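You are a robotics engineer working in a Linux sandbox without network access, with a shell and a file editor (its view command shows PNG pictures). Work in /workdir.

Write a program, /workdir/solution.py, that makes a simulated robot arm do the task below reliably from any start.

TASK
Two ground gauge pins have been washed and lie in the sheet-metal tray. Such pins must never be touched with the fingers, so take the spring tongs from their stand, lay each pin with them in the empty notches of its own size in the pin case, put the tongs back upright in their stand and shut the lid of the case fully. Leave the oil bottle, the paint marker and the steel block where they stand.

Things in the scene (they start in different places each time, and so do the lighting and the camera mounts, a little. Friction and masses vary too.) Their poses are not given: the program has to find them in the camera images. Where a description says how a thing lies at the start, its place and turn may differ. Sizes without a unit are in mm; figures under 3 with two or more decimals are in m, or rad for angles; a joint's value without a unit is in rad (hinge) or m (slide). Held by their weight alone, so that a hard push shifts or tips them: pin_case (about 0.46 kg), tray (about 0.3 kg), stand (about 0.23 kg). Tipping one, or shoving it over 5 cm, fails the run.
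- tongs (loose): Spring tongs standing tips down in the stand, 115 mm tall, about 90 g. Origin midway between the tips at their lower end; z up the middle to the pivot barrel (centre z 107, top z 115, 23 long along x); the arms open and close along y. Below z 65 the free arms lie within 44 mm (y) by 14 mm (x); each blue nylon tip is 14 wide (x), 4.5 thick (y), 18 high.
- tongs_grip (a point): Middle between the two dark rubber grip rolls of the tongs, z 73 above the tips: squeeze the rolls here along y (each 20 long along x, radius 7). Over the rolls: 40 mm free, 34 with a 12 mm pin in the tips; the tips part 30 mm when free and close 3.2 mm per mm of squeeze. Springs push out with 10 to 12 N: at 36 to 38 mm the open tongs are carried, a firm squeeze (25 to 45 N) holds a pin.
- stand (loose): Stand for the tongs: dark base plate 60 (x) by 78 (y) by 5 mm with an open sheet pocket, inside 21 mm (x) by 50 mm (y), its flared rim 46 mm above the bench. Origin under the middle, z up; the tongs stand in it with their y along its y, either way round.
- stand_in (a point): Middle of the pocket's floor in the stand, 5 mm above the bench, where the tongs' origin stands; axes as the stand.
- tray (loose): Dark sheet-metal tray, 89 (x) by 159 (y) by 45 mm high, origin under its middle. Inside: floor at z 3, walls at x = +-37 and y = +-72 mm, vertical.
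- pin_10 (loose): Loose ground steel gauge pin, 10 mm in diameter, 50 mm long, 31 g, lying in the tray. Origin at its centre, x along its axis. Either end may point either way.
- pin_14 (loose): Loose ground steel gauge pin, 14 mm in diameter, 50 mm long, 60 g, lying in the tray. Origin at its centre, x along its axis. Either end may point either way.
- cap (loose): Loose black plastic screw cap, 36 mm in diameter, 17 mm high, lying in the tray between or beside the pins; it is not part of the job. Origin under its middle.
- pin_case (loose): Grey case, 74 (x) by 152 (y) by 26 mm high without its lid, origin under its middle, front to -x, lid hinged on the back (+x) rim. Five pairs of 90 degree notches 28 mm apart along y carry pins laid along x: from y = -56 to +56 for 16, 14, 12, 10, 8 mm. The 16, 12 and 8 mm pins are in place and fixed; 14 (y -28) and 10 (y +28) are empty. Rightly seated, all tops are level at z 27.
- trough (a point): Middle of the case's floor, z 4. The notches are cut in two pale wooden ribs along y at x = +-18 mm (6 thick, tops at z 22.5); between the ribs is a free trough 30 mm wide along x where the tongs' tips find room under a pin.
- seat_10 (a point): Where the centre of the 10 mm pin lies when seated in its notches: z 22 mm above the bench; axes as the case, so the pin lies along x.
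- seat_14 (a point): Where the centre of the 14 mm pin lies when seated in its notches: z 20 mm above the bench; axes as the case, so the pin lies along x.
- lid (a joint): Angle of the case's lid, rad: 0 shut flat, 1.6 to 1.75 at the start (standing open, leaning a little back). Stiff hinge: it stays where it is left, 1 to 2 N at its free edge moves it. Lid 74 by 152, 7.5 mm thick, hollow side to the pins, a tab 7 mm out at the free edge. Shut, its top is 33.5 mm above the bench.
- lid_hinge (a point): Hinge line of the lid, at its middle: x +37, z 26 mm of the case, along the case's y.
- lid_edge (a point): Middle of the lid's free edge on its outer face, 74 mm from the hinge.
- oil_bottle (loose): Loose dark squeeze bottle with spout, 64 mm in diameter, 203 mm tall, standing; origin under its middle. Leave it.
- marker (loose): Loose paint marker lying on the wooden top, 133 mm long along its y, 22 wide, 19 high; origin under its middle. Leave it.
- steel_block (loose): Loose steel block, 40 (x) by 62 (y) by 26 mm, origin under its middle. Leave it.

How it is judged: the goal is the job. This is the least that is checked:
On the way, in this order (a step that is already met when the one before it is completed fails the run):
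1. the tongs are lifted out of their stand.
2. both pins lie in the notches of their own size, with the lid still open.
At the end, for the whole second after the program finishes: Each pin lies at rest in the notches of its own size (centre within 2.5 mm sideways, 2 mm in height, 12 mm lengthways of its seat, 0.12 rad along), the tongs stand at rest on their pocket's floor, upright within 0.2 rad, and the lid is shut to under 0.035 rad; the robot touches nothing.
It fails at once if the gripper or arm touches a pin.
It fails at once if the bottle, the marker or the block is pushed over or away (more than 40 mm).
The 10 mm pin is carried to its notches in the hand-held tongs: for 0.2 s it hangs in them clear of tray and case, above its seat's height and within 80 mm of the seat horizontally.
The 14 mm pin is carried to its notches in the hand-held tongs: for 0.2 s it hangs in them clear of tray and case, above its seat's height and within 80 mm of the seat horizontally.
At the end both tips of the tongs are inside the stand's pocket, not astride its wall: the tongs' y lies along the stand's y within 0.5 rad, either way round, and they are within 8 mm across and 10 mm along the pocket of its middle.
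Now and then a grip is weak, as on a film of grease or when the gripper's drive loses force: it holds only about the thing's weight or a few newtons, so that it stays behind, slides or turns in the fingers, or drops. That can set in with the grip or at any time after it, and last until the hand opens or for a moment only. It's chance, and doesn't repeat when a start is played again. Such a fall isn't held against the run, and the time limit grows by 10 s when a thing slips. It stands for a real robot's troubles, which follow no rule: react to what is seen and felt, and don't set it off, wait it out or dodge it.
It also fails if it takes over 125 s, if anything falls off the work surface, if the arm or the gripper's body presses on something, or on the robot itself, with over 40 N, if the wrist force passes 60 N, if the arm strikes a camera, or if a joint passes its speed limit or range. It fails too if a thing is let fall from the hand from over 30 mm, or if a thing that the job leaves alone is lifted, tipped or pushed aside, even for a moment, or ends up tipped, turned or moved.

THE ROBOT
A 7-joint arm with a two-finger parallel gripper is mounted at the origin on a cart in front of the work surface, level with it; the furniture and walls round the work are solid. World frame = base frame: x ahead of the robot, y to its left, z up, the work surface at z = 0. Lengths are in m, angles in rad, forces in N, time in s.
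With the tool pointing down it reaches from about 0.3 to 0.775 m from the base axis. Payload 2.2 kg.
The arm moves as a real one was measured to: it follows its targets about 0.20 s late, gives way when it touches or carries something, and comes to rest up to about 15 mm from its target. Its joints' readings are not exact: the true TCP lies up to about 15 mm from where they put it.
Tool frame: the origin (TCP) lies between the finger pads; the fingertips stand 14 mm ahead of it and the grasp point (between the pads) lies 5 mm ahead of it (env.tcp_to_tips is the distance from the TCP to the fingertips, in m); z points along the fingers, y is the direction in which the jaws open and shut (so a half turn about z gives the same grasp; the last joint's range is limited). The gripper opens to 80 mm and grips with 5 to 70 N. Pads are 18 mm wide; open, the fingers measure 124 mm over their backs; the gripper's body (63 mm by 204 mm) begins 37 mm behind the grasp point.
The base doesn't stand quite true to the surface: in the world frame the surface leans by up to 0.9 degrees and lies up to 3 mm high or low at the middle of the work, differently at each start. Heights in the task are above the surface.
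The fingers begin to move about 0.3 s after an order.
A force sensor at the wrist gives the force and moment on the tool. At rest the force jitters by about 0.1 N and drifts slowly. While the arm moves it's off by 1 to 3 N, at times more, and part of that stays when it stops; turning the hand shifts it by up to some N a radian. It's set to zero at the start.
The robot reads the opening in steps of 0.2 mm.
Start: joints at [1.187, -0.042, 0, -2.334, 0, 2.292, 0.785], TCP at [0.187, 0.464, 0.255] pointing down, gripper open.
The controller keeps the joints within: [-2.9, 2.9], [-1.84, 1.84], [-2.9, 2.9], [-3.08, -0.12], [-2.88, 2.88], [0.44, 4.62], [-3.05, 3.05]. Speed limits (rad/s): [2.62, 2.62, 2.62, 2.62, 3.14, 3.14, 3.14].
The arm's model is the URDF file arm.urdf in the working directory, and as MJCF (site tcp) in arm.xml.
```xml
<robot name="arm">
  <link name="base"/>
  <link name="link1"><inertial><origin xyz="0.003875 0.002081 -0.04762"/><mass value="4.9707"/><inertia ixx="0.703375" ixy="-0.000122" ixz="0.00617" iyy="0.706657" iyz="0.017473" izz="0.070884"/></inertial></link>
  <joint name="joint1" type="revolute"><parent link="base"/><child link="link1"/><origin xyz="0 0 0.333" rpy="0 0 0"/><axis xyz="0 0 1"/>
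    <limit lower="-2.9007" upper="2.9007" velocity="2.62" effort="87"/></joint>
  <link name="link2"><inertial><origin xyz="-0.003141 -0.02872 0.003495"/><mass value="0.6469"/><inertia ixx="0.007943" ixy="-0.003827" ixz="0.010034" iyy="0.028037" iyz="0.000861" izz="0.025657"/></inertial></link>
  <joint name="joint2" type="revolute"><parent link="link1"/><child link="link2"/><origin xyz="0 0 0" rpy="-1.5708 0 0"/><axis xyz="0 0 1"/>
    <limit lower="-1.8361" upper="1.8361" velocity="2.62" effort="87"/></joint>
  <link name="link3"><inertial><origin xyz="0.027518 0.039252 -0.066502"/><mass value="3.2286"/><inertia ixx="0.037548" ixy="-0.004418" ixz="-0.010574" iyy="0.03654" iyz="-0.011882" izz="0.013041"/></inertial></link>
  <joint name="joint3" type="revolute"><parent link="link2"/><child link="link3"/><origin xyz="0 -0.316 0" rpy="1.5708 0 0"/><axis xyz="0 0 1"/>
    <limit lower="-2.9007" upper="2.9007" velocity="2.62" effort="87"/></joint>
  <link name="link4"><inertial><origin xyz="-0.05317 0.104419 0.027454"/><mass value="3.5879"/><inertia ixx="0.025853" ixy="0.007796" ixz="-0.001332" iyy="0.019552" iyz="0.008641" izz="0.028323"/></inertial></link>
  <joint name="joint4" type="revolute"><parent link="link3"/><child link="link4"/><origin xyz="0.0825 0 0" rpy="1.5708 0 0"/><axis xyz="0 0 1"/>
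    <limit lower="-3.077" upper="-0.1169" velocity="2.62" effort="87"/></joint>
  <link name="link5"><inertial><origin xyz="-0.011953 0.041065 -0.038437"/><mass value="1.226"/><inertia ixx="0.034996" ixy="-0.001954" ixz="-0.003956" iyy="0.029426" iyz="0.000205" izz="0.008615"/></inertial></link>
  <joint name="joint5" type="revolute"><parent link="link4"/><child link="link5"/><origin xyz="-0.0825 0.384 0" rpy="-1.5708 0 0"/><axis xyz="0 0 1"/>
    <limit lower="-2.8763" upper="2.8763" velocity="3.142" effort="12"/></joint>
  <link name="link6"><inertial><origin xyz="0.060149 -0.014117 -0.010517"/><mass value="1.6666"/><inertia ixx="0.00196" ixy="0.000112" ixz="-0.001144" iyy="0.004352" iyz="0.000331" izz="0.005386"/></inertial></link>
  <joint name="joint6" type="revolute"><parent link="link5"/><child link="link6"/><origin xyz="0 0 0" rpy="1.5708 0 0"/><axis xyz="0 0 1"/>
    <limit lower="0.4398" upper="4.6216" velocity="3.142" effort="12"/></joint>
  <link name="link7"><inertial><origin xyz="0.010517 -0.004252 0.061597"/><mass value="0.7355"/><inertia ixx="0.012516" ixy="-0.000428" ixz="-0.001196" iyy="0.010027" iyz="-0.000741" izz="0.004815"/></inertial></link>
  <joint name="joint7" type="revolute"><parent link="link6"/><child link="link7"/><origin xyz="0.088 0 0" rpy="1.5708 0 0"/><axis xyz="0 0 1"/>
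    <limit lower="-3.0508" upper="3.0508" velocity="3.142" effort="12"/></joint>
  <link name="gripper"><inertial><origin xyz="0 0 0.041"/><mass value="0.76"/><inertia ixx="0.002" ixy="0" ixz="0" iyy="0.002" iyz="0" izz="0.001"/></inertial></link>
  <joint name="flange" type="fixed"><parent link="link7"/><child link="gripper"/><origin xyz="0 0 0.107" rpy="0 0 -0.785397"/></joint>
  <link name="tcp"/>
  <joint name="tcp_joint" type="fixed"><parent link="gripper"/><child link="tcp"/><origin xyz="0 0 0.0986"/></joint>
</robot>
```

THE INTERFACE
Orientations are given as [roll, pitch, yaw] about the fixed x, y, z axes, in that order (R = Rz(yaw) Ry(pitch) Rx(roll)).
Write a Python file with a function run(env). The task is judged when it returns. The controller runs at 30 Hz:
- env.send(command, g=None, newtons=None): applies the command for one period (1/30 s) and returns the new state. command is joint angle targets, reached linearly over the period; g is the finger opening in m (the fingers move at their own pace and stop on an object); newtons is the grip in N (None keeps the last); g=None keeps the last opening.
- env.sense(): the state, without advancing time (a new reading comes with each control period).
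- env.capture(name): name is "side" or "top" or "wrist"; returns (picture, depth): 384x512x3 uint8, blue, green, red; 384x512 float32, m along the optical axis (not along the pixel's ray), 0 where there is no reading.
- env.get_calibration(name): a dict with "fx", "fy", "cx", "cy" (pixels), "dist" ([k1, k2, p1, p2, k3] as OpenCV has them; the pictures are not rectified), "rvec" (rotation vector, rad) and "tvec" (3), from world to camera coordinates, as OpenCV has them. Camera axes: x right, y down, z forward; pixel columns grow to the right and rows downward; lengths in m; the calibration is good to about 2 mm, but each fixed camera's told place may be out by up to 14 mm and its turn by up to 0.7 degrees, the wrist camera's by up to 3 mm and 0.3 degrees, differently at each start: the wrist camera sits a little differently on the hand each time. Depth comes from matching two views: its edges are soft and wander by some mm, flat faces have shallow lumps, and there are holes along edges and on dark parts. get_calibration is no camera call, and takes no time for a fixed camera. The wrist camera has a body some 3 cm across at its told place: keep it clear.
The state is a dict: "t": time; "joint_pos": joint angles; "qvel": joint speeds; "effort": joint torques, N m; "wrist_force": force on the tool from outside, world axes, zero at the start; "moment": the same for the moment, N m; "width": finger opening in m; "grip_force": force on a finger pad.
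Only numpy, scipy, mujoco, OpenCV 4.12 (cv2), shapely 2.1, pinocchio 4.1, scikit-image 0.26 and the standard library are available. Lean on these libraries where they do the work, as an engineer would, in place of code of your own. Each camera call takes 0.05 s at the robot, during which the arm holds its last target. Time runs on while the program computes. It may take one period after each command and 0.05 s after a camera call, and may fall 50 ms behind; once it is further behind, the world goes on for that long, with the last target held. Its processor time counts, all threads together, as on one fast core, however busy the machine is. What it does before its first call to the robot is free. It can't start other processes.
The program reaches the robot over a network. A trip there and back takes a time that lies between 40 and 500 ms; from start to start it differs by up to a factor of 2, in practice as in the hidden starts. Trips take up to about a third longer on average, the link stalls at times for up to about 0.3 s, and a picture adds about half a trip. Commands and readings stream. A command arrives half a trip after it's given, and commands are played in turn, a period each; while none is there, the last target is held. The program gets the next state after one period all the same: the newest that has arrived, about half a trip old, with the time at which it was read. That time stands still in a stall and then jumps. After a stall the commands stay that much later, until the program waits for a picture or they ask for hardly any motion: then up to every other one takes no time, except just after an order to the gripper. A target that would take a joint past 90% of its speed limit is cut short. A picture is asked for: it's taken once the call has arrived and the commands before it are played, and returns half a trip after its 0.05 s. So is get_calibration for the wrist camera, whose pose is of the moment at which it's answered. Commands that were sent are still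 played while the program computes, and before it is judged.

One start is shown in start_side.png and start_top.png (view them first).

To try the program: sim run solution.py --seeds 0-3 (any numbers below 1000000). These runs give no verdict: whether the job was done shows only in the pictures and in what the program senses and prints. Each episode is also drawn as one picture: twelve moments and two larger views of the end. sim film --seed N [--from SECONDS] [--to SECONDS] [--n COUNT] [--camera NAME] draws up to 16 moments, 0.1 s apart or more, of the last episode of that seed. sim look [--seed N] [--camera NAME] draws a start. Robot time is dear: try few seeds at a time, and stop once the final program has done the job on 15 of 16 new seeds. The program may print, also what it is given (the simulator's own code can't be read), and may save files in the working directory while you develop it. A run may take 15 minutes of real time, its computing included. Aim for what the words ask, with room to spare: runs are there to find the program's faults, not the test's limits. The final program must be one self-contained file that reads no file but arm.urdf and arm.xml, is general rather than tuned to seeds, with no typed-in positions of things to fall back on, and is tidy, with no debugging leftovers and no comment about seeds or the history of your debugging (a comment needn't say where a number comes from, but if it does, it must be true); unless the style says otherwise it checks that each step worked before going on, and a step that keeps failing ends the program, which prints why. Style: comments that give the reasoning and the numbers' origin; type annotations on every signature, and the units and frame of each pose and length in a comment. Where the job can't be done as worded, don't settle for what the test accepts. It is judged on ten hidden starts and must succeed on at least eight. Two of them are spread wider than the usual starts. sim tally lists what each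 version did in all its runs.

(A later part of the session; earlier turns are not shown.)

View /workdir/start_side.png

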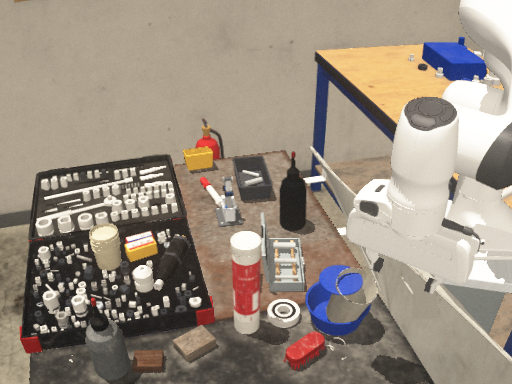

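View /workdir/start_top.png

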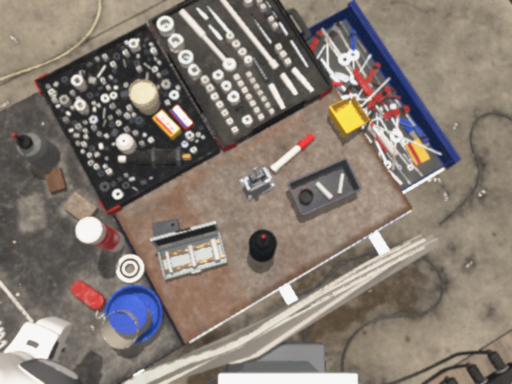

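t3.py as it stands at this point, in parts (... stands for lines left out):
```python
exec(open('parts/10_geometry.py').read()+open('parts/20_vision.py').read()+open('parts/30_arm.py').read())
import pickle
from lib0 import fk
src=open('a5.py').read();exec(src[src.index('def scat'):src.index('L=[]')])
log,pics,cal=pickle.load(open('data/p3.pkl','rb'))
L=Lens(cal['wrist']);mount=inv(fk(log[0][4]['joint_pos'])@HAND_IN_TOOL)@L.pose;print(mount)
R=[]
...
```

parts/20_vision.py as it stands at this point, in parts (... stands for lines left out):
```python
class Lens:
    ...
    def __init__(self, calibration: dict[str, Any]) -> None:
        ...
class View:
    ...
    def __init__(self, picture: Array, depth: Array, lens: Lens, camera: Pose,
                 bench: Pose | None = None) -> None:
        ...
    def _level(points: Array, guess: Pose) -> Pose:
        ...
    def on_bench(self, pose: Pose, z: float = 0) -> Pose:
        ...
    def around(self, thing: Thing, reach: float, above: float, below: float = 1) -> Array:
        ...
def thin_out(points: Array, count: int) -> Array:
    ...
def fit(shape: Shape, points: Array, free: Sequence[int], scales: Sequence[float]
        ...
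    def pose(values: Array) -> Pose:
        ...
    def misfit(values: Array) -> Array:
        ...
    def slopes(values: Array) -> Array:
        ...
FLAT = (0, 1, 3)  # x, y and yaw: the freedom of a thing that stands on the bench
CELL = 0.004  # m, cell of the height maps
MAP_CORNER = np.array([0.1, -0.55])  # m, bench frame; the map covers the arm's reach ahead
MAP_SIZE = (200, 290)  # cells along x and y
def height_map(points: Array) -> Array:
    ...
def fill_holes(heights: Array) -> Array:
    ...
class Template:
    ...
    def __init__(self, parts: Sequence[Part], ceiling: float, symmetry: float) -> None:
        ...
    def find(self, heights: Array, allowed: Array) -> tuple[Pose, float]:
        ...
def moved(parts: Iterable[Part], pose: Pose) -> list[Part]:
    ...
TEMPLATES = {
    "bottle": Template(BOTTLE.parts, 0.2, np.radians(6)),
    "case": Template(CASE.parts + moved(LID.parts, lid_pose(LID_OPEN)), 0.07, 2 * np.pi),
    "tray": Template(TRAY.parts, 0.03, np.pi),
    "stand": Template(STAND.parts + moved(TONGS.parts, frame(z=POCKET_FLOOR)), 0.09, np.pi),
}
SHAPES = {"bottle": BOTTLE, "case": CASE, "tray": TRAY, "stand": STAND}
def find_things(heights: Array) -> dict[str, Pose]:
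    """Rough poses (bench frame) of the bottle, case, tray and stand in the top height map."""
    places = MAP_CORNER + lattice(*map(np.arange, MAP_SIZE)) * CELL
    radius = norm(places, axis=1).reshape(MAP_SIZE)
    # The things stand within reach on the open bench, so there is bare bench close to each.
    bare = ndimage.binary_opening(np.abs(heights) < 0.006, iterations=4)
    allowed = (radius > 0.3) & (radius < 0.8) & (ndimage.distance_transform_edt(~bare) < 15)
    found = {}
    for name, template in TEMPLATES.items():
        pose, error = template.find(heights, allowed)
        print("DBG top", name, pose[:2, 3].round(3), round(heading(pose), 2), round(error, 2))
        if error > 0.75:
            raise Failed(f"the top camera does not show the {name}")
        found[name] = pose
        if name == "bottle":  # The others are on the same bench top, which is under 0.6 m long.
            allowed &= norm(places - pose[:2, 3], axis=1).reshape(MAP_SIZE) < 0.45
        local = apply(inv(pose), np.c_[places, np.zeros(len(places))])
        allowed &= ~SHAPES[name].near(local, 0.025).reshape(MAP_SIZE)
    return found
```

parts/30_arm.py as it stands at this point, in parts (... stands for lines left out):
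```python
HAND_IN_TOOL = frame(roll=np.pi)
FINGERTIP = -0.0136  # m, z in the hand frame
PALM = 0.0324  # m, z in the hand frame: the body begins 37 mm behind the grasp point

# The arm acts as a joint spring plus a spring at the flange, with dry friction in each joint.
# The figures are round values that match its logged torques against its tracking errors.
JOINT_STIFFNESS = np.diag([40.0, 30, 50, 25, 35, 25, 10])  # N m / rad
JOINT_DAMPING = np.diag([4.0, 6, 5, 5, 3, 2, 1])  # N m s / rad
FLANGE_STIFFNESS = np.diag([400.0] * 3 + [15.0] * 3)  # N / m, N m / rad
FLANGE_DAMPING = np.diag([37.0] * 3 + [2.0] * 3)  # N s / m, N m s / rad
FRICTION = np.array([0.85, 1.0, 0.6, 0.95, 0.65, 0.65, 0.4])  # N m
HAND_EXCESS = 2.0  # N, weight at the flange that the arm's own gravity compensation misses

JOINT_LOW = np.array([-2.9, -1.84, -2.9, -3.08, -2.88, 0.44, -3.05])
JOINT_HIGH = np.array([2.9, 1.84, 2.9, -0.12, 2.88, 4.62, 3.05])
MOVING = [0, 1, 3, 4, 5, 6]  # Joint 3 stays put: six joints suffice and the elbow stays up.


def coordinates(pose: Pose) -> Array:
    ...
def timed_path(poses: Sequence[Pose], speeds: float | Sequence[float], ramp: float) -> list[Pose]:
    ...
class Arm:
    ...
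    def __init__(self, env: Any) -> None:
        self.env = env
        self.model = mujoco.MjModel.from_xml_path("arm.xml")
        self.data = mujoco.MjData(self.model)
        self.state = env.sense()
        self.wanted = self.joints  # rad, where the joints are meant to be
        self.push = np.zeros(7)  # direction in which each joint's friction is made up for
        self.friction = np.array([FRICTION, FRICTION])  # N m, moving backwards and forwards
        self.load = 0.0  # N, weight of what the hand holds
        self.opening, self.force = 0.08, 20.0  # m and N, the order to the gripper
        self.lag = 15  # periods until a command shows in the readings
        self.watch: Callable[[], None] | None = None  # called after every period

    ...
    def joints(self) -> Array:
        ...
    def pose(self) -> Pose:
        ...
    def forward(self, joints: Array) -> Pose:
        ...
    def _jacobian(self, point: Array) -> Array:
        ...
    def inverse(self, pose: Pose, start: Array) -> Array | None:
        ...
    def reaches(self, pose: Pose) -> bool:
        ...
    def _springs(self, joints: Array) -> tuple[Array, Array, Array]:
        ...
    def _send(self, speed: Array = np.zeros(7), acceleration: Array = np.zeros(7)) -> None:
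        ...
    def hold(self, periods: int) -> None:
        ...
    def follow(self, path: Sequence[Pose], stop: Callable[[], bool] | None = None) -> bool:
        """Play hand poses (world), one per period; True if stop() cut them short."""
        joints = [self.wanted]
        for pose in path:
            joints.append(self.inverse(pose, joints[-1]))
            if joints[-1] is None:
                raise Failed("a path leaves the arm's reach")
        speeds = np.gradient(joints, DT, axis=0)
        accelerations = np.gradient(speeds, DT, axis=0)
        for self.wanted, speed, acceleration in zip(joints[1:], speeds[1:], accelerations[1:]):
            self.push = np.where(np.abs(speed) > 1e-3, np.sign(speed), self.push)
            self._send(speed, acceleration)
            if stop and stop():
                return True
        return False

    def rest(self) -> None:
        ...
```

```bash
cd /workdir; python - <<'E'
s=open('parts/20_vision.py').read()
s=s.replace("""        allowed &= ~SHAPES[name].near(local, 0.025).reshape(MAP_SIZE)
""","""        allowed &= ~SHAPES[name].near(local, 0.025).reshape(MAP_SIZE)
        # Wiped off the map, it cannot spoil the match of a neighbour.
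        heights = np.where(SHAPES[name].near(local, 0.006).reshape(MAP_SIZE), 0, heights)
""").replace("""        print("DBG top", name, pose[:2, 3].round(3), round(heading(pose), 2), round(error, 2))
        if error > 0.75:""","""        if error > 0.6:""")
s+='''

def map_shift(top: Array, wrist: Array) -> Array:
    """The shift (m, x and y) that lays the top camera's height map on the wrist camera's."""
    reach = 12  # cells: the told place of the top camera and the joint errors add up to 45 mm
    seen = np.isfinite(wrist).astype(np.float32)[reach:-reach, reach:-reach]
    wrist = np.clip(np.nan_to_num(wrist), 0, 0.06)[reach:-reach, reach:-reach]
    errors = cv2.matchTemplate(np.clip(top, 0, 0.06), wrist, cv2.TM_SQDIFF, mask=seen)
    return (reach - np.array(np.unravel_index(errors.argmin(), errors.shape))) * CELL


def pin_candidates(points: Array, size: int) -> Iterable[Pose]:
    """Level poses (the points' frame, z up) in which a pin of size mm covers many points."""
    radius = size * MM / 2
    points = thin_out(points, 900).astype(np.float32)
    yaws = np.arange(0, np.pi, np.pi / 24, dtype=np.float32)
    for _ in range(4):
        if len(points) < 40:
            return
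        # Each of a sample of the points is tried as lying on the pin's crest.
        centres = thin_out(points, 50) - np.float32([0, 0, radius])
        x, y, z = (points - centres[:, None, None]).transpose(3, 0, 1, 2)
        cos, sin = np.cos(yaws)[:, None], np.sin(yaws)[:, None]
        along, off = x * cos + y * sin, np.hypot(y * cos - x * sin, z)
        on = (np.abs(off - radius) < 0.0012) & (np.abs(along) < 0.04) & (z > 0)
        best = np.unravel_index(on.sum(2).argmax(), on.shape[:2])
        if not on[best].any():
            return
        middle = np.percentile(along[best][on[best]], (2, 98)).mean()
        yield frame(*centres[best[0]], yaws[best[1]]) @ frame(x=middle)
        points = points[(off[best] > radius + 0.002) | (np.abs(along[best] - middle) > 0.03)]


def fit_pin(points: Array, size: int, guess: Pose, least: float = 0.034) -> Pose | None:
    """A pin's pose from points and a guess, all in one frame with z up (m).

    None unless the points cover a length of least (m) of it. Where an end is hidden, the
    guess decides the place along the axis.
    """
    radius = size * MM / 2
    endless = Shape([rod((0, 0, 0), size, 200)])
    pose = guess
    for reach, scale in ((0.005, 0.0015), (0.002, 0.0007)):
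        local = apply(inv(pose), points)
        local = local[(endless.distance(local) < reach) & (np.abs(local[:, 0]) < 0.032)]
        pose = pose @ fit(endless, local, (1, 2, 3, 4), (scale,))[0]
    local = apply(inv(pose), points)
    crest = (np.abs(endless.distance(local)) < 0.0012) & (local[:, 2] > radius / 2)
    along = local[crest & (np.abs(local[:, 0]) < 0.04), 0]
    if len(along) < 40:
        return None
    low, high = np.percentile(along, (0.5, 99.5))
    covered = len(np.unique(np.floor(along / 0.002))) * 0.002
    if covered < least or high - low > PIN_LENGTH + 0.008:
        return None
    if high - low > PIN_LENGTH - 0.005:
        return pose @ frame(x=(low + high) / 2)
    return pose @ frame(x=np.clip(0, high - PIN_LENGTH / 2, low + PIN_LENGTH / 2))


def find_tips(view: View, tongs: Pose) -> Array | None:
    """Direction (world) from the camera to the middle of the tips' lower front edges.

    tongs is their expected pose (world), with x towards the camera. The blue tips stand out
    in colour, while their depth is poor. The edges sought are their topmost rows of pixels.
    """
    def pixels(points: Array) -> Array:
        local = apply(inv(view.camera) @ tongs, points)
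        return (local / local[:, 2:] @ view.lens.matrix.T)[:, :2]

    # The window ends short of the rolls, which have blue rings.
    window = pixels(lattice((-0.015, 0.04), (-0.035, 0.035), (0,)))
    (left, top), (right, bottom) = np.maximum([window.min(0), window.max(0)], 0).astype(int)
    blue, green, red = view.picture[top:bottom, left:right].astype(int).transpose(2, 0, 1)
    labels, _ = ndimage.label((blue > 1.6 * red + 15) & (blue > green + 20))
    sizes = np.bincount(labels.ravel())[1:]
    if np.sum(sizes > 40) < 2:
        return None
    columns, rows = [], []
    for label in np.argsort(sizes)[-2:] + 1:
        row, column = np.nonzero(labels == label)
        columns.extend(column[row < row.min() + 5])
        rows.append(row.min() - 0.5)
    # A held pin hides part of an inner edge, but never the outer ones.
    column, row = left + (min(columns) + max(columns)) / 2, top + np.mean(rows)
    ray = [ndimage.map_coordinates(view.lens.rays[..., k], [[row], [column]], order=1)[0]
           for k in range(3)]
    return view.camera[:3, :3] @ ray / norm(ray)
'''
open('parts/20_vision.py','w').write(s)

s=open('parts/30_arm.py').read()
s=s.replace("[0.85, 1.0, 0.6, 0.95, 0.65, 0.65, 0.4]","[0.8, 1.1, 0.6, 1.0, 1.1, 0.6, 0.39]").replace("HAND_EXCESS = 2.0","HAND_EXCESS = 1.6")
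s=s.replace("        self.lag = 15  # periods until a command shows in the readings\n","        self.glided = np.zeros(7, bool)  # the joints that moved in the last part of a motion\n")
s=s[:s.index("        for self.wanted, speed")]+'''        self.glided = np.abs(joints[-1] - joints[max(-len(joints), -14)]) > 0.002
        for self.wanted, speed, acceleration in zip(joints[1:], speeds[1:], accelerations[1:]):
            self.push = np.where(np.abs(speed) > 1e-3, np.sign(speed), self.push)
            self._send(speed, acceleration)
            if stop and stop():
                return True
        return False

    def move(self, poses: Sequence[Pose], speeds: float | Sequence[float], ramp: float = 0.4,
             stop: Callable[[], bool] | None = None) -> bool:
        """Go straight through hand poses (world) at speeds (m/s); see timed_path and follow."""
        return self.follow(timed_path([self.forward(self.wanted), *poses], speeds, ramp), stop)

    def finish(self, picture: bool = False, free: bool = True) -> tuple[Array, Array] | None:
        """Wait until the arm has played all commands and stands; take a wrist picture if asked.

        Both camera calls are answered only after the commands before them, however slow the
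        network is. If the hand is free, what is left of the error corrects the friction.
        """
        self.hold(7)  # The arm's own lag is about 0.2 s.
        shot = self.env.capture("wrist") if picture else None
        if not picture:
            self.env.get_calibration("wrist")
        self.state = self.env.sense()
        if free:
            short = self.push * (self._springs(self.wanted)[0] @ (self.wanted - self.joints))
            # A joint that did not move only proves that its friction is not less than its torque.
            short = np.where(self.glided, short, np.maximum(short, 0))
            self.friction[(self.push > 0).astype(int), np.arange(7)] += 0.8 * short
            self.friction = np.clip(self.friction, 0.2 * FRICTION, 2 * FRICTION)
        # The arm is left where it stands, to the friction of its joints.
        self.wanted, self.push = self.joints, np.zeros(7)
        if self.watch:
            self.watch()
        return shot

    def arrive(self, goal: Pose, point: Array, tolerance: float) -> float:
        """Finish a move to goal (world), and correct it until a point (m, hand frame) is within
        tolerance (m) of where it should be. Returns the distance left (m)."""
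        for tries_left in (2, 1, 0):
            self.finish()
            error = float(norm(apply(self.pose, point) - apply(goal, point)))
            print("DBG arrive", (apply(self.pose, point) - apply(goal, point)) * 1e3)
            if error < tolerance or not tries_left:
                break
            self.move([goal], 0.03, 0.2)
        return error

    def grip(self, opening: float, force: float) -> None:
        """Order the fingers to an opening (m) with a force (N) and wait until they are there."""
        travel = abs(self.state["width"] - opening)
        self.opening, self.force = opening, force
        # They start 0.3 s after the order and move at 0.1 m/s; finish() waits 0.2 s more.
        self.hold(round((0.3 + travel / 0.1) / DT))
        self.finish(free=False)
'''
open('parts/30_arm.py','w').write(s)
E
cat > parts/40_scene.py <<'E'


# ------------------------------------------------------------------------------------ scene

def body_points(camera: Array) -> Array:
    """Points (m, hand frame) on the gripper's body, the wrist, and the camera at camera (m)."""
    return Shape([box((0, 0, PALM / MM + 33), (63, 204, 66)), box(camera / MM, (34, 34, 34)),
                  box((0, 0, 125), (90, 176, 50)), rod((0, 0, 190), 120, 80, upright=True)]
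                 ).skin(0.012)


def finger_points(opening: float) -> Array:
    """Points (m, hand frame) on the fingers at an opening (m): slim at the tips, 22 mm thick
    at the roots."""
    inner = opening / MM / 2
    return Shape([part for s in (-1, 1) for part in (
        box((0, s * (inner + 7), FINGERTIP / MM + 10), (18, 14, 20)),
        box((0, s * (inner + 11), 19), (22, 22, 26)))]).skin(0.009)


class Scene:
    """What is known of the work place, in the world frame."""

    def __init__(self) -> None:
        self.bench = np.eye(4)  # the bench frame of the latest picture (world)
        self.things: dict[Any, Thing] = {}  # by name; loose pins by their size
        self.lid_angle = LID_OPEN  # rad
        self.clutter = cKDTree(np.full((1, 3), 9.0))  # points (m, world) in all other things
        self.bare = np.zeros((0, 3))  # points (m, world) in the middle of patches of bare bench

    def set_lid(self, angle: float) -> None:
        """Put the lid on the case at an angle (rad)."""
        self.lid_angle = angle
        self.things["lid"] = Thing(LID, self.things["case"].pose @ lid_pose(angle))

    def chart(self, heights: Array, to_world: Pose) -> None:
        """Take clutter and bare bench from a height map whose bench frame is to_world."""
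        cells = lattice(*map(np.arange, MAP_SIZE))
        floor = apply(to_world, np.c_[MAP_CORNER + cells * CELL, np.zeros(len(cells))])
        known = np.zeros(len(cells), bool)
        for name, shape in SHAPES.items():
            reach = 0.035 if name == "case" else 0.018  # the map's blur, and the leaning lid
            known |= shape.near(apply(inv(self.things[name].pose), floor), reach)
        # The top camera's depth has lumps of up to 10 mm.
        tops = np.where(known, 0, ndimage.maximum_filter(heights, 2).ravel())
        sample = (cells % 2 == 0).all(1)
        layers = [floor[keep] + np.outer(tops[keep] - below, (0, 0, 1))
                  for below in np.arange(0, 0.3, 0.015)
                  for keep in [sample & (tops - below > 0.012)]]
        self.clutter = cKDTree(np.vstack(layers), balanced_tree=False)
        flat = (np.abs(heights) < 0.011) & ~known.reshape(MAP_SIZE)
        roomy = ndimage.distance_transform_edt(flat) * CELL > 0.035
        self.bare = floor[roomy.ravel() & (cells % 4 == 0).all(1)]

    def distance(self, points: Array, reach: float, ignore: Sequence[Any] = ()) -> Array:
        """Distance (m) of points (m, world) from the modelled things, cut off at reach (m)."""
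        return np.min([thing.distance(points, reach) for name, thing in self.things.items()
                       if name not in ignore], axis=0)

    def clearance(self, poses: Sequence[Pose], points: Array, reach: float,
                  ignore: Sequence[Any] = (), extra: cKDTree | None = None) -> Array:
        """For each hand pose (world), how near points (m, hand frame) come to anything (m).

        The result is cut off at reach (m). extra (m, world) stands in for the clutter.
        """
        world = np.vstack([apply(pose, points) for pose in poses])
        clutter = (extra or self.clutter).query(world, distance_upper_bound=reach)[0]
        nearest = np.minimum(self.distance(world, reach, ignore), clutter)
        return nearest.reshape(len(poses), -1).min(1)

    def unexplained(self, view: View, centre: Array, radius: float, below: float,
                    ignore: Sequence[Any] = ()) -> Array:
        """Points (m, the view's bench frame) of loose things within radius (m) of centre
        (m, world) and under the height below (m)."""
        middle = apply(inv(view.bench), centre)
        x, y, z = view.points.T
        points = view.points[(z > 0.005) & (z < below)
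                             & (np.hypot(x - middle[0], y - middle[1]) < radius)]
        return points[self.distance(apply(view.bench, points), 0.004, ignore) > 0.0025]

    def refit(self, view: View, name: str, rough: bool = False) -> bool:
        """Correct a thing's pose by a view; False if the view does not show it well."""
        thing = Thing(self.things[name].shape, view.on_bench(self.things[name].pose))
        # Floors say nothing about the place, and above the rim are lid, tongs or hand.
        above, below = {"bottle": (0.02, 0.16), "case": (0.008, 0.029), "tray": (0.022, 0.048),
                        "stand": (0.008, 0.048)}[name]
        free = (0, 1) if name == "bottle" else FLAT
        for reach, scales in ((0.014, (0.005, 0.002)), (0.004, (0.001,)))[not rough:]:
            points = view.around(thing, max(reach, 0.007), above, below)
            others = (name, "lid", "tongs") if name in ("case", "stand") else (name,)
            points = points[self.distance(apply(thing.pose, points), 0.003, others) > 0.002]
            step, share = fit(thing.shape, points, free, scales if rough else (0.003, 0.001))
            thing.pose = thing.pose @ step
        print("DBG refit", name, len(points), round(share, 2), (inv(self.things[name].pose) @ thing.pose)[:3, 3] * 1e3, round(heading(inv(self.things[name].pose) @ thing.pose), 3))
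        if share < 0.45 or len(points) < 150:
            return False
        self.things[name] = thing
        if name == "case":
            self.set_lid(self.lid_angle)
        return True

    def measure_lid(self, view: View) -> bool:
        """Read the lid's angle from a view; False if it does not show the lid."""
        case = view.on_bench(self.things["case"].pose)
        x, y, z = apply(inv(case @ lid_pose(0)) @ view.bench, view.points).T
        radius = np.hypot(x, z)
        on = (np.abs(y) < 0.06) & (radius > 0.04) & (radius < 0.068) & (z > 0.003) & (x < 0.025)
        if on.sum() < 150:
            return False
        # The outer face is seen, 7.5 mm off the hinge line; of an open lid either face may be.
        angles = np.arctan2(z[on], -x[on]) - np.arcsin(LID_TOP / radius[on])
        self.set_lid(float(np.median(angles)))
        print("DBG lid", on.sum(), self.lid_angle)
        return True

    def find_pin(self, view: View, size: int, centre: Array, radius: float, below: float) -> bool:
        """Look for a loose pin within radius (m) of centre (m, world), lower than below (m)."""
        points = self.unexplained(view, centre, radius, below, ignore=(size,))
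        to_bench = inv(view.bench)
        last = [to_bench @ self.things[size].pose] if size in self.things else []
        for guess in itertools.chain(last, pin_candidates(points, size)):
            pose = fit_pin(points, size, guess)
            if pose is None:
                continue
            # It must rest on something. That also tells the two sizes apart, by 4 mm.
            axis = apply(pose, np.outer(np.linspace(-0.023, 0.023, 24), (1, 0, 0)))
            support = np.minimum(self.distance(apply(view.bench, axis), 0.02, (size,)), axis[:, 2])
            print("DBG pin", size, pose[:3, 3], round(heading(pose), 3), round(pose[2, 0], 3), support.min() - size * MM / 2)
            if abs(support.min() - size * MM / 2) < 0.0019:
                pitch = -np.arcsin(pose[2, 0])
                level = frame(*pose[:3, 3], heading(pose), pitch if abs(pitch) > 0.05 else 0)
                self.things[size] = Thing(PINS[size], view.bench @ level)
                return True
        return False

    def seated(self, size: int) -> bool:
        """Whether a pin was last seen in its notches, on both ribs."""
        if size not in self.things:
            return False
        pin = inv(self.things["case"].pose @ SEATS[size]) @ self.things[size].pose
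        print("DBG seated", size, pin[:3, 3] * 1e3, pin[1:3, 0])
        return bool((np.abs(pin[:3, 3]) < (0.008, 0.0022, 0.0019)).all()
                    and norm(pin[1:3, 0]) < 0.07)
E
cat > parts/50_job.py <<'E'


# -------------------------------------------------------------------------------------- job

TIME_LIMIT = 125.0  # s
TRIES = 4  # for each step

# The pads are blocks 17.6 by 18.4 mm; the wrist camera sees their top, side and inner faces.
PADS = Shape([box((0, s * 44, FINGERTIP / MM + 9.2), (17.6, 8, 18.4)) for s in (-1, 1)])

SQUEEZE = 35.0  # N, middle of the range that holds a pin
SHUT = 0.027  # m, an opening less than that of the closed tongs, so the squeeze is by force
EMPTY = 0.0308  # m: squeezed, the tongs read 29 mm when empty and over 32 mm with a pin
TONGS_WEIGHT = 0.9  # N


def opening_for(gap: float) -> float:
    """Finger opening (m) at which the tips are gap (mm) apart.

    They close 3.2 mm per mm of squeeze, from 39.2 mm on, as the rolls sink a little into the
    pads. Above 38 mm the springs no longer press the rolls on the pads firmly.
    """
    return min(39.2 - (30 - gap) / 3.2, 37.8) * MM


CARRY_GAP = 24  # mm between the tips while the empty tongs are carried


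@dataclass(frozen=True)
class Grasp:
    """A way to hold the tongs."""
    name: str
    hand: tuple[float, ...]  # the hand's pose in the tongs' frame, as arguments of frame()
    width: float  # m, the tongs' size between the pads
    opening: float  # m, ordered to hold them


# The barrel meets the palm with the TCP 79 mm above the tips, and the rolls leave the pads at
# 86.6 mm. Squeezing lifts the barrel by 2 mm.
BY_ROLLS = Grasp("rolls", (0, 0, 0.0825), 0.040, opening_for(CARRY_GAP))
# Held by the ends of the barrel, the gripper's long body lies across the tongs instead of
# along them. This gets them out of and into a stand that the bottle is too close to.
BY_BARREL = Grasp("barrel", (0, 0, 0.111, np.pi / 2), 0.023, 0.015)

HALF_TURNS = (np.eye(4), frame(yaw=np.pi))  # tongs, pins and hand work either way round
BODY_ROOM = 0.02  # m, wanted between the hand and anything else
BODY_LEAST = 0.005  # m, never less than this
TIPS_ROOM = 0.004  # m, wanted round the tongs


class Slipped(Failed):
    """The tongs or the pin are no longer held as they were."""


def cheapest(options: Iterable[tuple[float, Any]], penalty: Callable[[Any], float]) -> Any:
    """The option with the least cost plus penalty; None if all penalties are infinite."""
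    best, least = None, np.inf
    for cost, option in sorted(options, key=lambda pair: pair[0]):
        if cost >= least:
            break
        total = cost + penalty(option)
        if total < least:
            best, least = option, total
    return best


def crowding(clearance: float, least: float, room: float) -> float:
    """Penalty for a clearance (m): 0 with room to spare, 4 at the least allowed, then infinite."""
    return np.inf if clearance < least else 4 * (max(room - clearance, 0) / (room - least)) ** 2


def raised(pose: Pose, height: float) -> Pose:
    """A hand pose (world) drawn back along the hand's own axis by height (m)."""
    return pose @ frame(z=height)


class Job:
    """The steps of the task. Each one looks, acts, checks, and raises Failed if it went wrong."""

    def __init__(self, env: Any) -> None:
        self.env = env
        self.arm = Arm(env)
        self.scene = Scene()
        self.lens = Lens(env.get_calibration("wrist"))
        self.mount = inv(self.arm.pose) @ self.lens.pose  # the camera's pose in the hand
        self.body = body_points(self.mount[:3, 3])
        self.grasp: Grasp | None = None  # how the tongs are held, if they are
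        self.tongs = np.eye(4)  # their pose in the hand
        self.pin: Thing | None = None  # the pin in them, with its pose in the tongs
        self.laid: set[int] = set()  # sizes of the pins seen in their notches

    # ---- looking and moving

    def look(self, *names: str) -> View:
        """Stop, take a wrist picture and correct the poses of the named things by it."""
        view = View(*self.arm.finish(picture=True), self.lens, self.arm.pose @ self.mount,
                    self.scene.bench)
        self.scene.bench = view.bench
        for name in names:
            if not (self.scene.refit(view, name) or self.scene.refit(view, name, rough=True)):
                raise Failed(f"the wrist camera does not show the {name} where it was")
        if self.grasp is BY_ROLLS:
            self.measure_tongs(view)
        return view

    def measure_tongs(self, view: View) -> None:
        """Correct the tongs' pose in the hand: they can only have turned about their grip."""
        ray = find_tips(view, self.arm.pose @ self.tongs)
        if ray is None:
            raise Slipped("the tips of the tongs are not where they should be")
        ray = self.arm.pose[:3, :3].T @ ray
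        grip = apply(self.tongs, np.array([0, 0, GRIP_HEIGHT]))
        expected = apply(self.tongs, np.array([0.007, 0, 0])) - grip
        # The tips are where the ray leaves the sphere that they can reach about the grip.
        camera = self.mount[:3, 3] - grip
        along = -camera @ ray
        seen = camera + ray * (along + np.sqrt(max(
            along ** 2 - camera @ camera + expected @ expected, 0)))
        self.tongs = frame(*grip) @ turn_between(expected, seen) @ frame(*-grip) @ self.tongs
        print("DBG tips", (seen - expected) * 1e3, self.tongs[:3, 3] * 1e3)

    def held_points(self, gap: float = CARRY_GAP) -> Array:
        """Points (m, hand frame) on the fingers and on whatever they hold; gap in mm."""
        points = [finger_points(max(self.arm.opening, self.grasp.width if self.grasp else 0))]
        if self.grasp:
            points.append(apply(self.tongs, Shape(tongs_parts(gap)).skin(0.008)))
        if self.pin:
            points.append(apply(self.tongs @ self.pin.pose, self.pin.shape.skin(0.008)))
        return np.vstack(points)

    def travel(self, goal: Pose) -> None:
        """Take the hand to goal (world) by the quickest arch that keeps clear of everything."""
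        start = self.arm.forward(self.arm.wanted)
        points = np.vstack([self.body, self.held_points()])
        side = np.cross(goal[:3, 3] - start[:3, 3], (0, 0, 1))
        side /= max(norm(side), 0.05)
        paths = []
        for rise, bend in itertools.product((0, 0.03, 0.06, 0.1, 0.14, 0.19), (0, -0.07, 0.07)):
            height = max(start[2, 3], goal[2, 3]) + rise
            first, last = coordinates(start), coordinates(goal)
            first[2] = last[2] = height
            middle = (first + last) / 2 + np.r_[side * bend, 0, 0, 0]
            legs = [start, *(frame(*row) for row in (first, middle, last)), goal]
            length = sum(norm((a - b)[:3, 3]) for a, b in zip(legs, legs[1:]))
            paths.append((length / 0.3, legs))
        ends = self.scene.clearance([start, goal], points, BODY_ROOM)

        def penalty(legs: list[Pose]) -> float:
            if not all(map(self.arm.reaches, legs[1:-1])):
                return np.inf
            poses = timed_path(legs, 0.3, 0.55)[4:-3:3]
            # Near the ends the path cannot have more room than the ends themselves have.
            away = np.array([[norm((pose - end)[:3, 3]) for end in (start, goal)]
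                             for pose in poses])
            room = np.minimum((ends + 0.15 * away).min(1), BODY_ROOM)
            lack = (room - self.scene.clearance(poses, points, BODY_ROOM)).max()
            return crowding(-lack, -0.011, -0.002)

        legs = cheapest(paths, penalty)
        if legs is None:
            raise Failed("there is no clear way for the hand")
        print("DBG travel", coordinates(goal), "via", legs[2][:3, 3], "ends", ends * 1e3, "pen", penalty(legs))
        self.arm.move(legs[1:], 0.3, 0.55)

    def swivel_cost(self, hand: Pose) -> float:
        """What it costs to turn the hand to a pose (world): about the time it takes, in s."""
        return abs(coordinates(hand)[3] - coordinates(self.arm.pose)[3]) / 2.5

    def body_penalty(self, poses: Sequence[Pose], opening: float = 0.04,
                     ignore: Sequence[Any] = ()) -> float:
        """Penalty for hand poses (world) out of reach or near things; opening in m."""
        if not all(map(self.arm.reaches, poses)):
            return np.inf
        points = np.vstack([self.body, finger_points(opening)])
        return crowding(self.scene.clearance(poses, points, BODY_ROOM, ignore).min(),
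                        BODY_LEAST, BODY_ROOM)

    def go_above(self, place: Pose, height: float) -> None:
        """Bring the TCP at least height (m) above a place (world), lined up with it."""
        options = [(self.swivel_cost(hand) + 12 * more, hand)
                   for turn in HALF_TURNS for more in (0, 0.03, 0.06, 0.1, 0.15)
                   for hand in [place @ turn @ frame(z=height + more)]]
        held = self.held_points()
        hand = cheapest(options, lambda hand: self.body_penalty([hand]) + crowding(
            self.scene.clearance([hand], held, BODY_ROOM)[0], BODY_LEAST, BODY_ROOM))
        if hand is None:
            raise Failed("there is no room to look from")
        self.travel(hand)

    def lower(self, goal: Pose, point: Array, above: float, tolerance: float) -> None:
        """Bring the hand to goal (world), stopping above (m) short of it to check the aim.

        point (m, hand frame) must then be within tolerance (m) of its place. The rest of the
        way is slow, and given up if the hand meets something.
        """
        ready = raised(goal, above)
        self.arm.move([ready], 0.12)
        if self.arm.arrive(ready, point, tolerance) > 2.5 * tolerance:
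            raise Failed("the arm does not come to its target")
        before = self.arm.state["wrist_force"][2]
        # 4 N is above what the sensor is off by while the arm moves slowly.
        if self.arm.move([goal], 0.04, 0.3, lambda: self.arm.state["wrist_force"][2] > before + 4):
            self.arm.finish(free=False)
            self.arm.move([ready], 0.05)
            raise Failed("the hand met something on its way down")

    def check_hold(self) -> None:
        """Run every period while the tongs are carried: raise Slipped if the grip has changed."""
        width, force = self.arm.state["width"], self.arm.state["grip_force"]
        if force < 4:  # The springs alone press with 10 N.
            raise Slipped(f"the grip on the tongs fell to {force:.1f} N")
        if self.pin and not EMPTY < width < 0.036:
            raise Slipped(f"the pin is gone: the fingers are {width / MM:.1f} mm apart")

    # ---- survey

    def survey(self) -> None:
        """Map the bench with the top camera, then correct the map from above with the wrist's."""
        scene, arm = self.scene, self.arm
        lens = Lens(self.env.get_calibration("top"))
        top = View(*self.env.capture("top"), lens, lens.pose)
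        # The robot is in the picture: its arm is above everything, its hand round the TCP.
        robot = (top.points[:, 2] > 0.28) | (norm(top.points - arm.pose[:3, 3], axis=1) < 0.11)
        heights = fill_holes(height_map(top.points[~robot]))
        found = find_things(heights)
        # From 0.4 m up the hand clears everything and the wrist camera sees all four things.
        middle = np.mean([pose[:2, 3] for pose in found.values()], axis=0)
        overview = frame(*middle, 0.38, heading(found["case"]))
        arm.move([frame(z=0.1) @ arm.pose, overview], 0.35, 0.6)
        view = self.look()
        to_world = view.bench @ frame(*map_shift(heights, height_map(view.points)))
        scene.things = {name: Thing(SHAPES[name], to_world @ found[name]) for name in found}
        scene.set_lid(LID_OPEN)
        for name in found:  # One that is hidden from here is measured when the hand gets to it.
            scene.refit(view, name, rough=True)
        scene.things["tongs"] = Thing(TONGS, scene.things["stand"].pose @ frame(z=POCKET_FLOOR))
        scene.chart(heights, to_world)
        self.correct_mount(view)

    def correct_mount(self, view: View) -> None:
        """Remove the error of the camera's told place by where it sees the open fingers' pads."""
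        points = apply(inv(self.arm.pose) @ view.bench, view.points)
        pads = PADS.near(points, 0.005) & (view.colours.max(1) < 130)
        step, share = fit(PADS, points[pads], (0, 1, 2), (0.002, 0.0007))
        print("DBG mount", step[:3, 3] * 1e3, share, pads.sum())
        if share < 0.6 or norm(step[:3, 3]) > 0.006:
            raise Failed("the wrist camera does not show the finger pads where they should be")
        self.mount = inv(step) @ self.mount

    # ---- tongs

    def plan_grasp(self, tongs: Pose, grasp: Grasp) -> tuple[Pose | None, float]:
        """The best hand pose (world) for a grasp of tongs at a pose (world), and its penalty."""
        def penalty(hand: Pose) -> float:
            return self.body_penalty([hand, raised(hand, 0.06)], grasp.width + 0.02, ("tongs",))

        hands = [tongs @ turn @ frame(*grasp.hand) for turn in HALF_TURNS]
        hand = cheapest([(self.swivel_cost(hand), hand) for hand in hands], penalty)
        return hand, np.inf if hand is None else penalty(hand)

    def find_standing_tongs(self, view: View) -> None:
        """Measure the pose of the tongs, which stand about where they were last seen."""
        tongs = self.scene.things["tongs"]
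        floor = (inv(view.bench) @ tongs.pose)[2, 3]
        tongs = Thing(TONGS, view.on_bench(tongs.pose, POCKET_FLOOR if floor > 0.0025 else 0))
        # Only their upper part shows well. Above it are the fingers.
        for reach, free, scales in ((0.02, FLAT, (0.005, 0.0015)), (0.005, FLAT, (0.001,))):
            points = view.around(tongs, reach, 0.065, 0.123)
            step, share = fit(TONGS, points, free, scales)
            tongs.pose = tongs.pose @ step
        print("DBG tongs", len(points), share, (inv(self.scene.things["stand"].pose) @ tongs.pose)[:3, 3] * 1e3, heading(inv(self.scene.things["stand"].pose) @ tongs.pose))
        if share < 0.6 or len(points) < 150:
            raise Failed("the tongs do not stand where they should")
        self.scene.things["tongs"] = tongs

    def grasp_tongs(self, grasp: Grasp) -> None:
        """Take the standing tongs in a given way and lift them clear of the stand."""
        scene, arm = self.scene, self.arm
        hand, _ = self.plan_grasp(scene.things["tongs"].pose, grasp)
        if hand is None:
            raise Failed(f"there is no room to take the tongs by the {grasp.name}")
        arm.opening = grasp.width + 0.02
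        self.travel(raised(hand, 0.148 - grasp.hand[2]))  # fingertips 20 mm above the tongs
        view = self.look()
        scene.refit(view, "stand")
        self.find_standing_tongs(view)
        tongs = scene.things["tongs"].pose
        if (inv(hand) @ tongs @ frame(*grasp.hand))[0, 0] < 0:
            tongs = tongs @ HALF_TURNS[1]
        hand = tongs @ frame(*grasp.hand)
        arm.move([raised(hand, 0.04), raised(hand, 0.012), hand], (0.12, 0.12, 0.04))
        if arm.arrive(hand, np.zeros(3), 0.001) > 0.0025:
            raise Failed("the arm does not come to the tongs")
        arm.grip(grasp.opening, SQUEEZE)
        print("DBG grip", arm.state["width"], arm.state["grip_force"])
        if arm.state["grip_force"] < 7 or abs(arm.state["width"] - grasp.width) > 0.004:
            arm.grip(grasp.width + 0.02, SQUEEZE)
            arm.move([raised(hand, 0.06)], 0.15)
            raise Failed("the fingers did not get a firm hold of the tongs")
        self.grasp, self.tongs = grasp, inv(arm.pose) @ tongs
        self.tongs[1, 3] = 0  # The fingers have centred them.
        del scene.things["tongs"]
        arm.load, arm.watch = TONGS_WEIGHT, self.check_hold
        arm.move([frame(z=0.06) @ arm.pose], 0.12)

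    def stand_tongs(self, place: Pose, in_stand: bool) -> None:
        """Stand the held tongs upright at a place (world) and let go of them."""
        scene, arm, grasp = self.scene, self.arm, self.grasp
        hands = [place @ turn @ inv(self.tongs) for turn in HALF_TURNS]
        up = frame(z=0.058)  # The tips are then 17 mm above the pocket's rim.
        hand = cheapest([(self.swivel_cost(hand), hand) for hand in hands],
                        lambda hand: self.body_penalty([hand, up @ hand], grasp.width + 0.02))
        if hand is None:
            raise Failed("there is no room for the hand to put the tongs down")
        self.travel(up @ hand)
        view = self.look("stand") if in_stand else self.look()
        place = scene.things["stand"].pose @ frame(z=POCKET_FLOOR) if in_stand else (
            view.on_bench(place))
        if (inv(hand @ self.tongs) @ place)[0, 0] < 0:
            place = place @ HALF_TURNS[1]
        hand, tips = place @ inv(self.tongs), self.tongs[:3, 3]
        # Going 1 mm too deep makes sure that they stand before the fingers open.
        self.lower(frame(z=-0.001) @ hand, tips, 0.048 if in_stand else 0.012, 0.0015)
        arm.finish(free=False)
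        print("DBG stood", (inv(place) @ arm.pose @ self.tongs)[:3, 3] * 1e3)
        if (inv(place) @ arm.pose @ self.tongs)[2, 3] > 0.005:
            arm.move([up @ hand], 0.1)
            raise Failed("the tongs did not reach the floor")
        arm.watch, arm.load = None, 0.0
        arm.grip(grasp.width + 0.02, SQUEEZE)
        self.grasp = None
        scene.things["tongs"] = Thing(TONGS, place)
        arm.move([raised(hand, 0.148 - grasp.hand[2])], 0.12)

    def spare_place(self) -> Pose:
        """A pose (world) on the bare bench where the tongs can be taken in either way."""
        here = self.arm.pose
        yaw = heading(here @ self.tongs)
        options = [(5 * norm((point - here[:3, 3])[:2]) + turn / 2,
                    frame(*point) @ frame(yaw=yaw + turn))
                   for point in self.scene.bare for turn in (0, np.pi / 2)]

        def penalty(place: Pose) -> float:
            if self.scene.distance(place[None, :3, 3], 0.05)[0] < 0.045:
                return np.inf
            return self.plan_grasp(place, BY_ROLLS)[1] + self.plan_grasp(place, BY_BARREL)[1]

        place = cheapest(sorted(options, key=lambda pair: pair[0])[:120], penalty)
        if place is None:
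            raise Failed("there is no free spot on the bench to stand the tongs on")
        return place

    def hold_tongs(self, grasp: Grasp) -> None:
        """End up holding the tongs in the given way, changing the grasp on the bench if need be."""
        if self.grasp is None:
            room = self.plan_grasp(self.scene.things["tongs"].pose, grasp)[1] < 2.5
            self.grasp_tongs(grasp if room else BY_BARREL)
        if self.grasp is not grasp:
            self.stand_tongs(self.spare_place(), in_stand=False)
            self.grasp_tongs(grasp)

    def tongs_are_home(self) -> bool:
        """Whether the tongs were last seen in the pocket."""
        if "tongs" not in self.scene.things:
            return False
        tongs = inv(self.scene.things["stand"].pose) @ self.scene.things["tongs"].pose
        return bool((np.abs(tongs[:2, 3]) < 0.008).all() and abs(tongs[1, 0]) < 0.3)

    def return_tongs(self) -> None:
        """Put the tongs back in their stand and see that they are in it."""
        pocket = self.scene.things["stand"].pose @ frame(z=POCKET_FLOOR)
        self.hold_tongs(BY_ROLLS if self.plan_grasp(pocket, BY_ROLLS)[1] < 2.5 else BY_BARREL)
        self.stand_tongs(pocket, in_stand=True)
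        self.find_standing_tongs(self.look("stand"))
        if not self.tongs_are_home():
            raise Failed("the tongs are not in the pocket")

    # ---- pins

    def tongs_penalty(self, hand: Pose, gap: float, size: int, loose: cKDTree) -> float:
        """Penalty for working on pin size with the hand at a pose (world), the tips gap (mm)
        apart, among loose things' points (m, world)."""
        points = Shape(tongs_parts(gap)).skin(0.004)
        # The lowest 6 mm are left out: they are meant to be close to the floor.
        points = apply(self.tongs, points[(points[:, 2] > 0.006) & (points[:, 2] < 0.066)])
        room = self.scene.clearance([hand, raised(hand, 0.02)], points, TIPS_ROOM, (size,), loose)
        penalty = crowding(room.min(), -0.001, TIPS_ROOM)
        return penalty if np.isinf(penalty) else penalty + self.body_penalty(
            [hand, raised(hand, 0.045)])

    def plan_pick(self, view: View, size: int, turn_cost: float) -> tuple[Pose, float]:
        """Hand pose (world) and tip gap (mm) for taking a pin.

        A pin is round, so the tongs may lean about its axis to keep the hand off the bottle
        or the tongs off a wall, as long as the tips still reach below its middle.
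        """
        pin, radius = self.scene.things[size].pose, size * MM / 2
        loose = apply(view.bench, self.scene.unexplained(view, pin[:3, 3], 0.06, 0.03))
        loose = loose[self.scene.things[size].distance(loose, 0.005) > 0.004]
        tree = cKDTree(np.vstack([loose, np.full((1, 3), 9.0)]))
        solid = tree.query_ball_point(loose, 0.003, return_length=True) > 12  # not stray points
        tree = cKDTree(np.vstack([loose[solid], np.full((1, 3), 9.0)]))
        options = []
        for turn, lean, slide, spare in itertools.product(
                HALF_TURNS, np.arange(-4, 5) * 0.07, (0, -0.004, 0.004), (11, 7, 4)):
            gap = min(size + spare, 25)
            # The lower tip's outer edge stays 0.7 mm above what the pin lies on.
            depth = (radius - 0.0007 - (gap / 2 + 4.5) * MM * abs(np.sin(lean))) / np.cos(lean)
            if depth > 0.0012:
                hand = pin @ turn @ frame(slide, roll=lean) @ frame(z=-depth) @ inv(self.tongs)
                cost = (turn_cost * self.swivel_cost(hand) + 4 * abs(lean) + 100 * abs(slide)
                        + (11 - spare) ** 2 / 30 + 400 * max(0.003 - depth, 0))
                options.append((cost, (hand, gap)))
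        best = cheapest(options, lambda option: self.tongs_penalty(*option, size, tree))
        if best is None:
            raise Failed(f"the tongs find no room round the {size} mm pin")
        print("DBG pick", coordinates(best[0]), best[1], self.tongs_penalty(*best, size, tree), solid.sum())
        return best

    def search_pin(self, size: int) -> View:
        """Find a pin that has not been seen yet, or has been lost."""
        tray = self.scene.things["tray"].pose
        self.go_above(tray, 0.17)
        view = self.look("tray")
        for other in PINS.keys() - self.laid:
            self.scene.find_pin(view, other, self.scene.things["tray"].pose[:3, 3], 0.085, 0.03)
        if size not in self.scene.things:
            raise Failed(f"the {size} mm pin is nowhere to be seen")
        return view

    def pick_pin(self, size: int) -> None:
        """Take a pin with the tongs and lift it above the tray's rim."""
        scene, arm = self.scene, self.arm
        if size not in scene.things:
            self.sights[size] = self.search_pin(size)
        hand, gap = self.plan_pick(self.sights.get(size) or next(iter(self.sights.values())), size, 1)
        arm.opening = opening_for(gap)
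        self.travel(raised(hand, 0.05))
        view = self.look()
        scene.refit(view, "tray")
        if not scene.find_pin(view, size, scene.things[size].pose[:3, 3], 0.05, 0.04):
            del scene.things[size]
            raise Failed(f"the {size} mm pin is no longer where it was")
        hand, gap = self.plan_pick(view, size, 4)
        if self.swivel_cost(hand) > 0.3:
            self.travel(raised(hand, 0.05))
        arm.opening = opening_for(gap)
        tips = self.tongs[:3, 3]
        self.lower(hand, tips, size * MM + 0.004, 0.001)
        arm.finish(free=False)
        pin = inv(arm.pose @ self.tongs) @ scene.things[size].pose
        print("DBG at pin", pin[:3, 3] * 1e3, (arm.pose - hand)[:3, 3] * 1e3)
        if pin[2, 3] < 0.0008:
            arm.move([raised(hand, 0.05)], 0.1)
            raise Failed(f"the tips did not get down beside the {size} mm pin")
        arm.grip(SHUT, SQUEEZE)
        print("DBG squeeze", arm.state["width"], arm.state["grip_force"])
        if not EMPTY < arm.state["width"] < 0.036:
            arm.grip(opening_for(gap), SQUEEZE)
            arm.move([raised(hand, 0.05)], 0.1)
            raise Failed(f"the tongs did not close on the {size} mm pin")
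        # The tips have centred the pin and turned it along their faces.
        pitch = -np.arctan(pin[2, 0] / pin[0, 0])
        self.pin = Thing(PINS[size], frame(pin[0, 3], 0, pin[2, 3], pitch=pitch))
        del scene.things[size]
        arm.load = TONGS_WEIGHT + 0.003 * size ** 2  # N: 31 g at 10 mm, 60 g at 14 mm
        arm.move([raised(hand, 0.058)], 0.12)

    def plan_place(self, size: int, turn_cost: float) -> Pose:
        """Hand pose (world) that has the held pin 1 mm above its seat."""
        seat = self.scene.things["case"].pose @ frame(z=0.001) @ SEATS[size]
        options = [(turn_cost * self.swivel_cost(hand) + 4 * abs(lean), hand)
                   for turn in HALF_TURNS for lean in np.arange(-6, 7) * 0.07
                   for hand in [seat @ turn @ frame(roll=lean) @ inv(self.tongs @ self.pin.pose)]]
        nothing = cKDTree(np.full((1, 3), 9.0))
        hand = cheapest(options, lambda hand: self.tongs_penalty(hand, size + 7, size, nothing))
        if hand is None:
            raise Failed(f"there is no room for the hand above the {size} mm notches")
        print("DBG place", coordinates(hand), self.tongs_penalty(hand, size + 7, size, nothing))
        return hand

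    def measure_held_pin(self, view: View, size: int) -> None:
        """Correct how the pin lies in the tongs: how far it sticks out and how it slopes."""
        points = apply(inv(self.arm.pose @ self.tongs) @ view.bench, view.points)
        points = points[self.pin.shape.near(apply(inv(self.pin.pose), points), 0.012)]
        points = points[Shape(tongs_parts(size)).distance(points) > 0.0015]
        pose = fit_pin(points, size, self.pin.pose, least=0.014)
        if pose is None:
            raise Slipped(f"the {size} mm pin is not to be seen in the tongs")
        print("DBG held", pose[:3, 3] * 1e3, pose[1:3, 0], self.pin.pose[:3, 3] * 1e3, self.pin.pose[2, 0])

    def place_pin(self, size: int) -> None:
        """Lay the held pin in its notches and see that it lies right."""
        scene, arm = self.scene, self.arm
        self.travel(raised(self.plan_place(size, 1), 0.04))
        self.measure_held_pin(self.look("case"), size)
        hand = self.plan_place(size, 4)
        if self.swivel_cost(hand) > 0.3:
            self.travel(raised(hand, 0.04))
        self.lower(hand, (self.tongs @ self.pin.pose)[:3, 3], 0.012, 0.001)
        arm.finish(free=False)
        pin = arm.pose @ self.tongs @ self.pin.pose
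        print("DBG release", (inv(scene.things["case"].pose @ SEATS[size]) @ pin)[:3, 3] * 1e3)
        self.pin, arm.load = None, TONGS_WEIGHT
        arm.grip(opening_for(size + 7), SQUEEZE)
        scene.things[size] = Thing(PINS[size], scene.things["case"].pose @ SEATS[size])
        arm.move([raised(hand, 0.02), raised(hand, 0.055)], (0.06, 0.12))
        arm.opening = opening_for(CARRY_GAP)
        view = self.sights[size] = self.look("case")
        if not scene.find_pin(view, size, scene.things["case"].pose[:3, 3], 0.1, 0.05):
            del scene.things[size]
        if not scene.seated(size):
            raise Failed(f"the {size} mm pin does not lie in its notches")

    def lay_pin(self, size: int) -> None:
        """Bring one pin from wherever it lies to its notches."""
        self.hold_tongs(BY_ROLLS)
        if not self.pin:
            self.pick_pin(size)
        self.place_pin(size)
        self.laid.add(size)

    # ---- lid

    def lid_path(self, grip: Pose, along: float) -> list[Pose]:
        """Hand poses (world) in which the closed fingertips push the lid shut from behind.

        grip is the hand's turn in the case's frame and along (m) the place along the hinge.
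        The fingertips spiral in from 67 to 50 mm off the hinge: near the edge the push is
        lightest, and their drag towards the hinge holds the case down.
        """
        case = self.scene.things["case"].pose
        corners = lattice((-0.009, 0.009), (-0.012, 0.012), (0,)) @ grip[:3, :3].T
        first = min(self.scene.lid_angle, np.pi / 2)
        poses = []
        for angle in np.linspace(first, 0, 9):
            lid = lid_pose(angle)
            outward = LID_TOP - (corners @ lid[:3, 2]).min()
            tips = apply(lid, np.array([-0.05 - 0.017 * angle / (np.pi / 2), along, outward]))
            poses.append(frame(*tips) @ grip @ frame(z=-FINGERTIP))
        # The push starts 12 mm off the lid, however far back it leans.
        off = 0.012 + 0.085 * max(self.scene.lid_angle + 0.08 - np.pi / 2, 0)
        start = frame(*lid_pose(first)[:3, 2] * off) @ poses[0]
        return [case @ pose for pose in (frame(z=0.045) @ start, start, *poses)]

    def shut_lid(self) -> None:
        """Push the lid shut with the closed fingers and see that it is."""
        scene, arm = self.scene, self.arm
        arm.opening = 0.0
        options = [(self.swivel_cost(path[0]) + abs(np.sin(yaw)) + 4 * abs(pitch) + 5 * abs(roll)
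                    + 25 * abs(along), path)
                   for yaw in np.arange(8) * np.pi / 4 for pitch in (0, -0.2, -0.4)
                   for roll in (0, -0.15, 0.15) for along in (0, -0.025, 0.025, -0.05, 0.05)
                   for path in [self.lid_path(frame(pitch=pitch, roll=roll) @ frame(yaw=yaw), along)]]

        def penalty(path: list[Pose]) -> float:
            if not (self.arm.reaches(path[0]) and self.arm.reaches(path[-1])):
                return np.inf
            fingers = scene.clearance(path[:2], finger_points(0), 0.008).min()
            body = min(scene.clearance(path[:2], self.body, BODY_ROOM).min(),
                       scene.clearance(path[2::2], self.body, BODY_ROOM, ("lid",)).min())
            return crowding(fingers, 0.003, 0.008) + crowding(body, BODY_LEAST, BODY_ROOM)

        path = cheapest(options, penalty)
        if path is None:
            raise Failed("there is no room for the hand to push the lid")
        print("DBG lid path", coordinates(path[1]), penalty(path))
        self.travel(path[0])
        arm.move(path[1:2], 0.1)
        arm.arrive(path[1], np.zeros(3), 0.003)
        before = arm.state["wrist_force"].copy()

        def pushing(limit: float) -> Callable[[], bool]:
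            return lambda: norm(arm.state["wrist_force"] - before) > limit

        # The hinge gives way to 3 N at most; much more means that something is in the way.
        blocked = arm.move(path[2:], 0.06, stop=pushing(9))
        if not blocked:  # The arm is soft: pressing with 6 N takes a target some 12 mm deeper.
            arm.move([frame(z=-0.018) @ path[-1]], 0.025, 0.2, pushing(6))
        arm.finish(free=False)
        print("DBG pressed", blocked, arm.state["wrist_force"] - before, (inv(path[-1]) @ arm.pose)[:3, 3] * 1e3)
        arm.move([frame(z=0.075) @ arm.pose], 0.15)
        if not scene.measure_lid(self.look()):
            raise Failed("the wrist camera does not show the lid")
        if scene.lid_angle > 0.025:
            raise Failed(f"the lid is still {scene.lid_angle:.2f} rad open")

    # ---- the whole job

    def attempt(self, what: str, step: Callable[[], None]) -> None:
        """Do a step, trying again after a failure while tries and time are left."""
        for tries_left in reversed(range(TRIES)):
            try:
                step()
                print(f"Done: {what}.")
                return
            except Failed as failure:
                if not tries_left or self.arm.state["t"] > TIME_LIMIT or isinstance(failure, Slipped):
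                    raise Failed(f"could not {what}: {failure}") from failure
                print(f"Trying again to {what}: {failure}.")

    def do(self) -> None:
        """All steps, in order."""
        self.sights = {}
        self.survey()
        for size in PINS:
            self.attempt(f"lay the {size} mm pin", lambda: self.lay_pin(size))
        self.attempt("put the tongs back", self.return_tongs)
        self.attempt("shut the lid", self.shut_lid)
        print("DBG friction", self.arm.friction)


def run(env: Any) -> None:
    """Do the task with the robot env; if a step keeps failing, stop and say why."""
    try:
        Job(env).do()
    except Failed as failure:
        print(f"Stopped: {failure}.")
E
cat > build.sh <<'E'
cat parts/[1-5]* hook.txt > dev.py
cat parts/[1-5]* | grep -v '"DBG' > solution.py
E
sh build.sh; sim run dev.py --seeds 1
```

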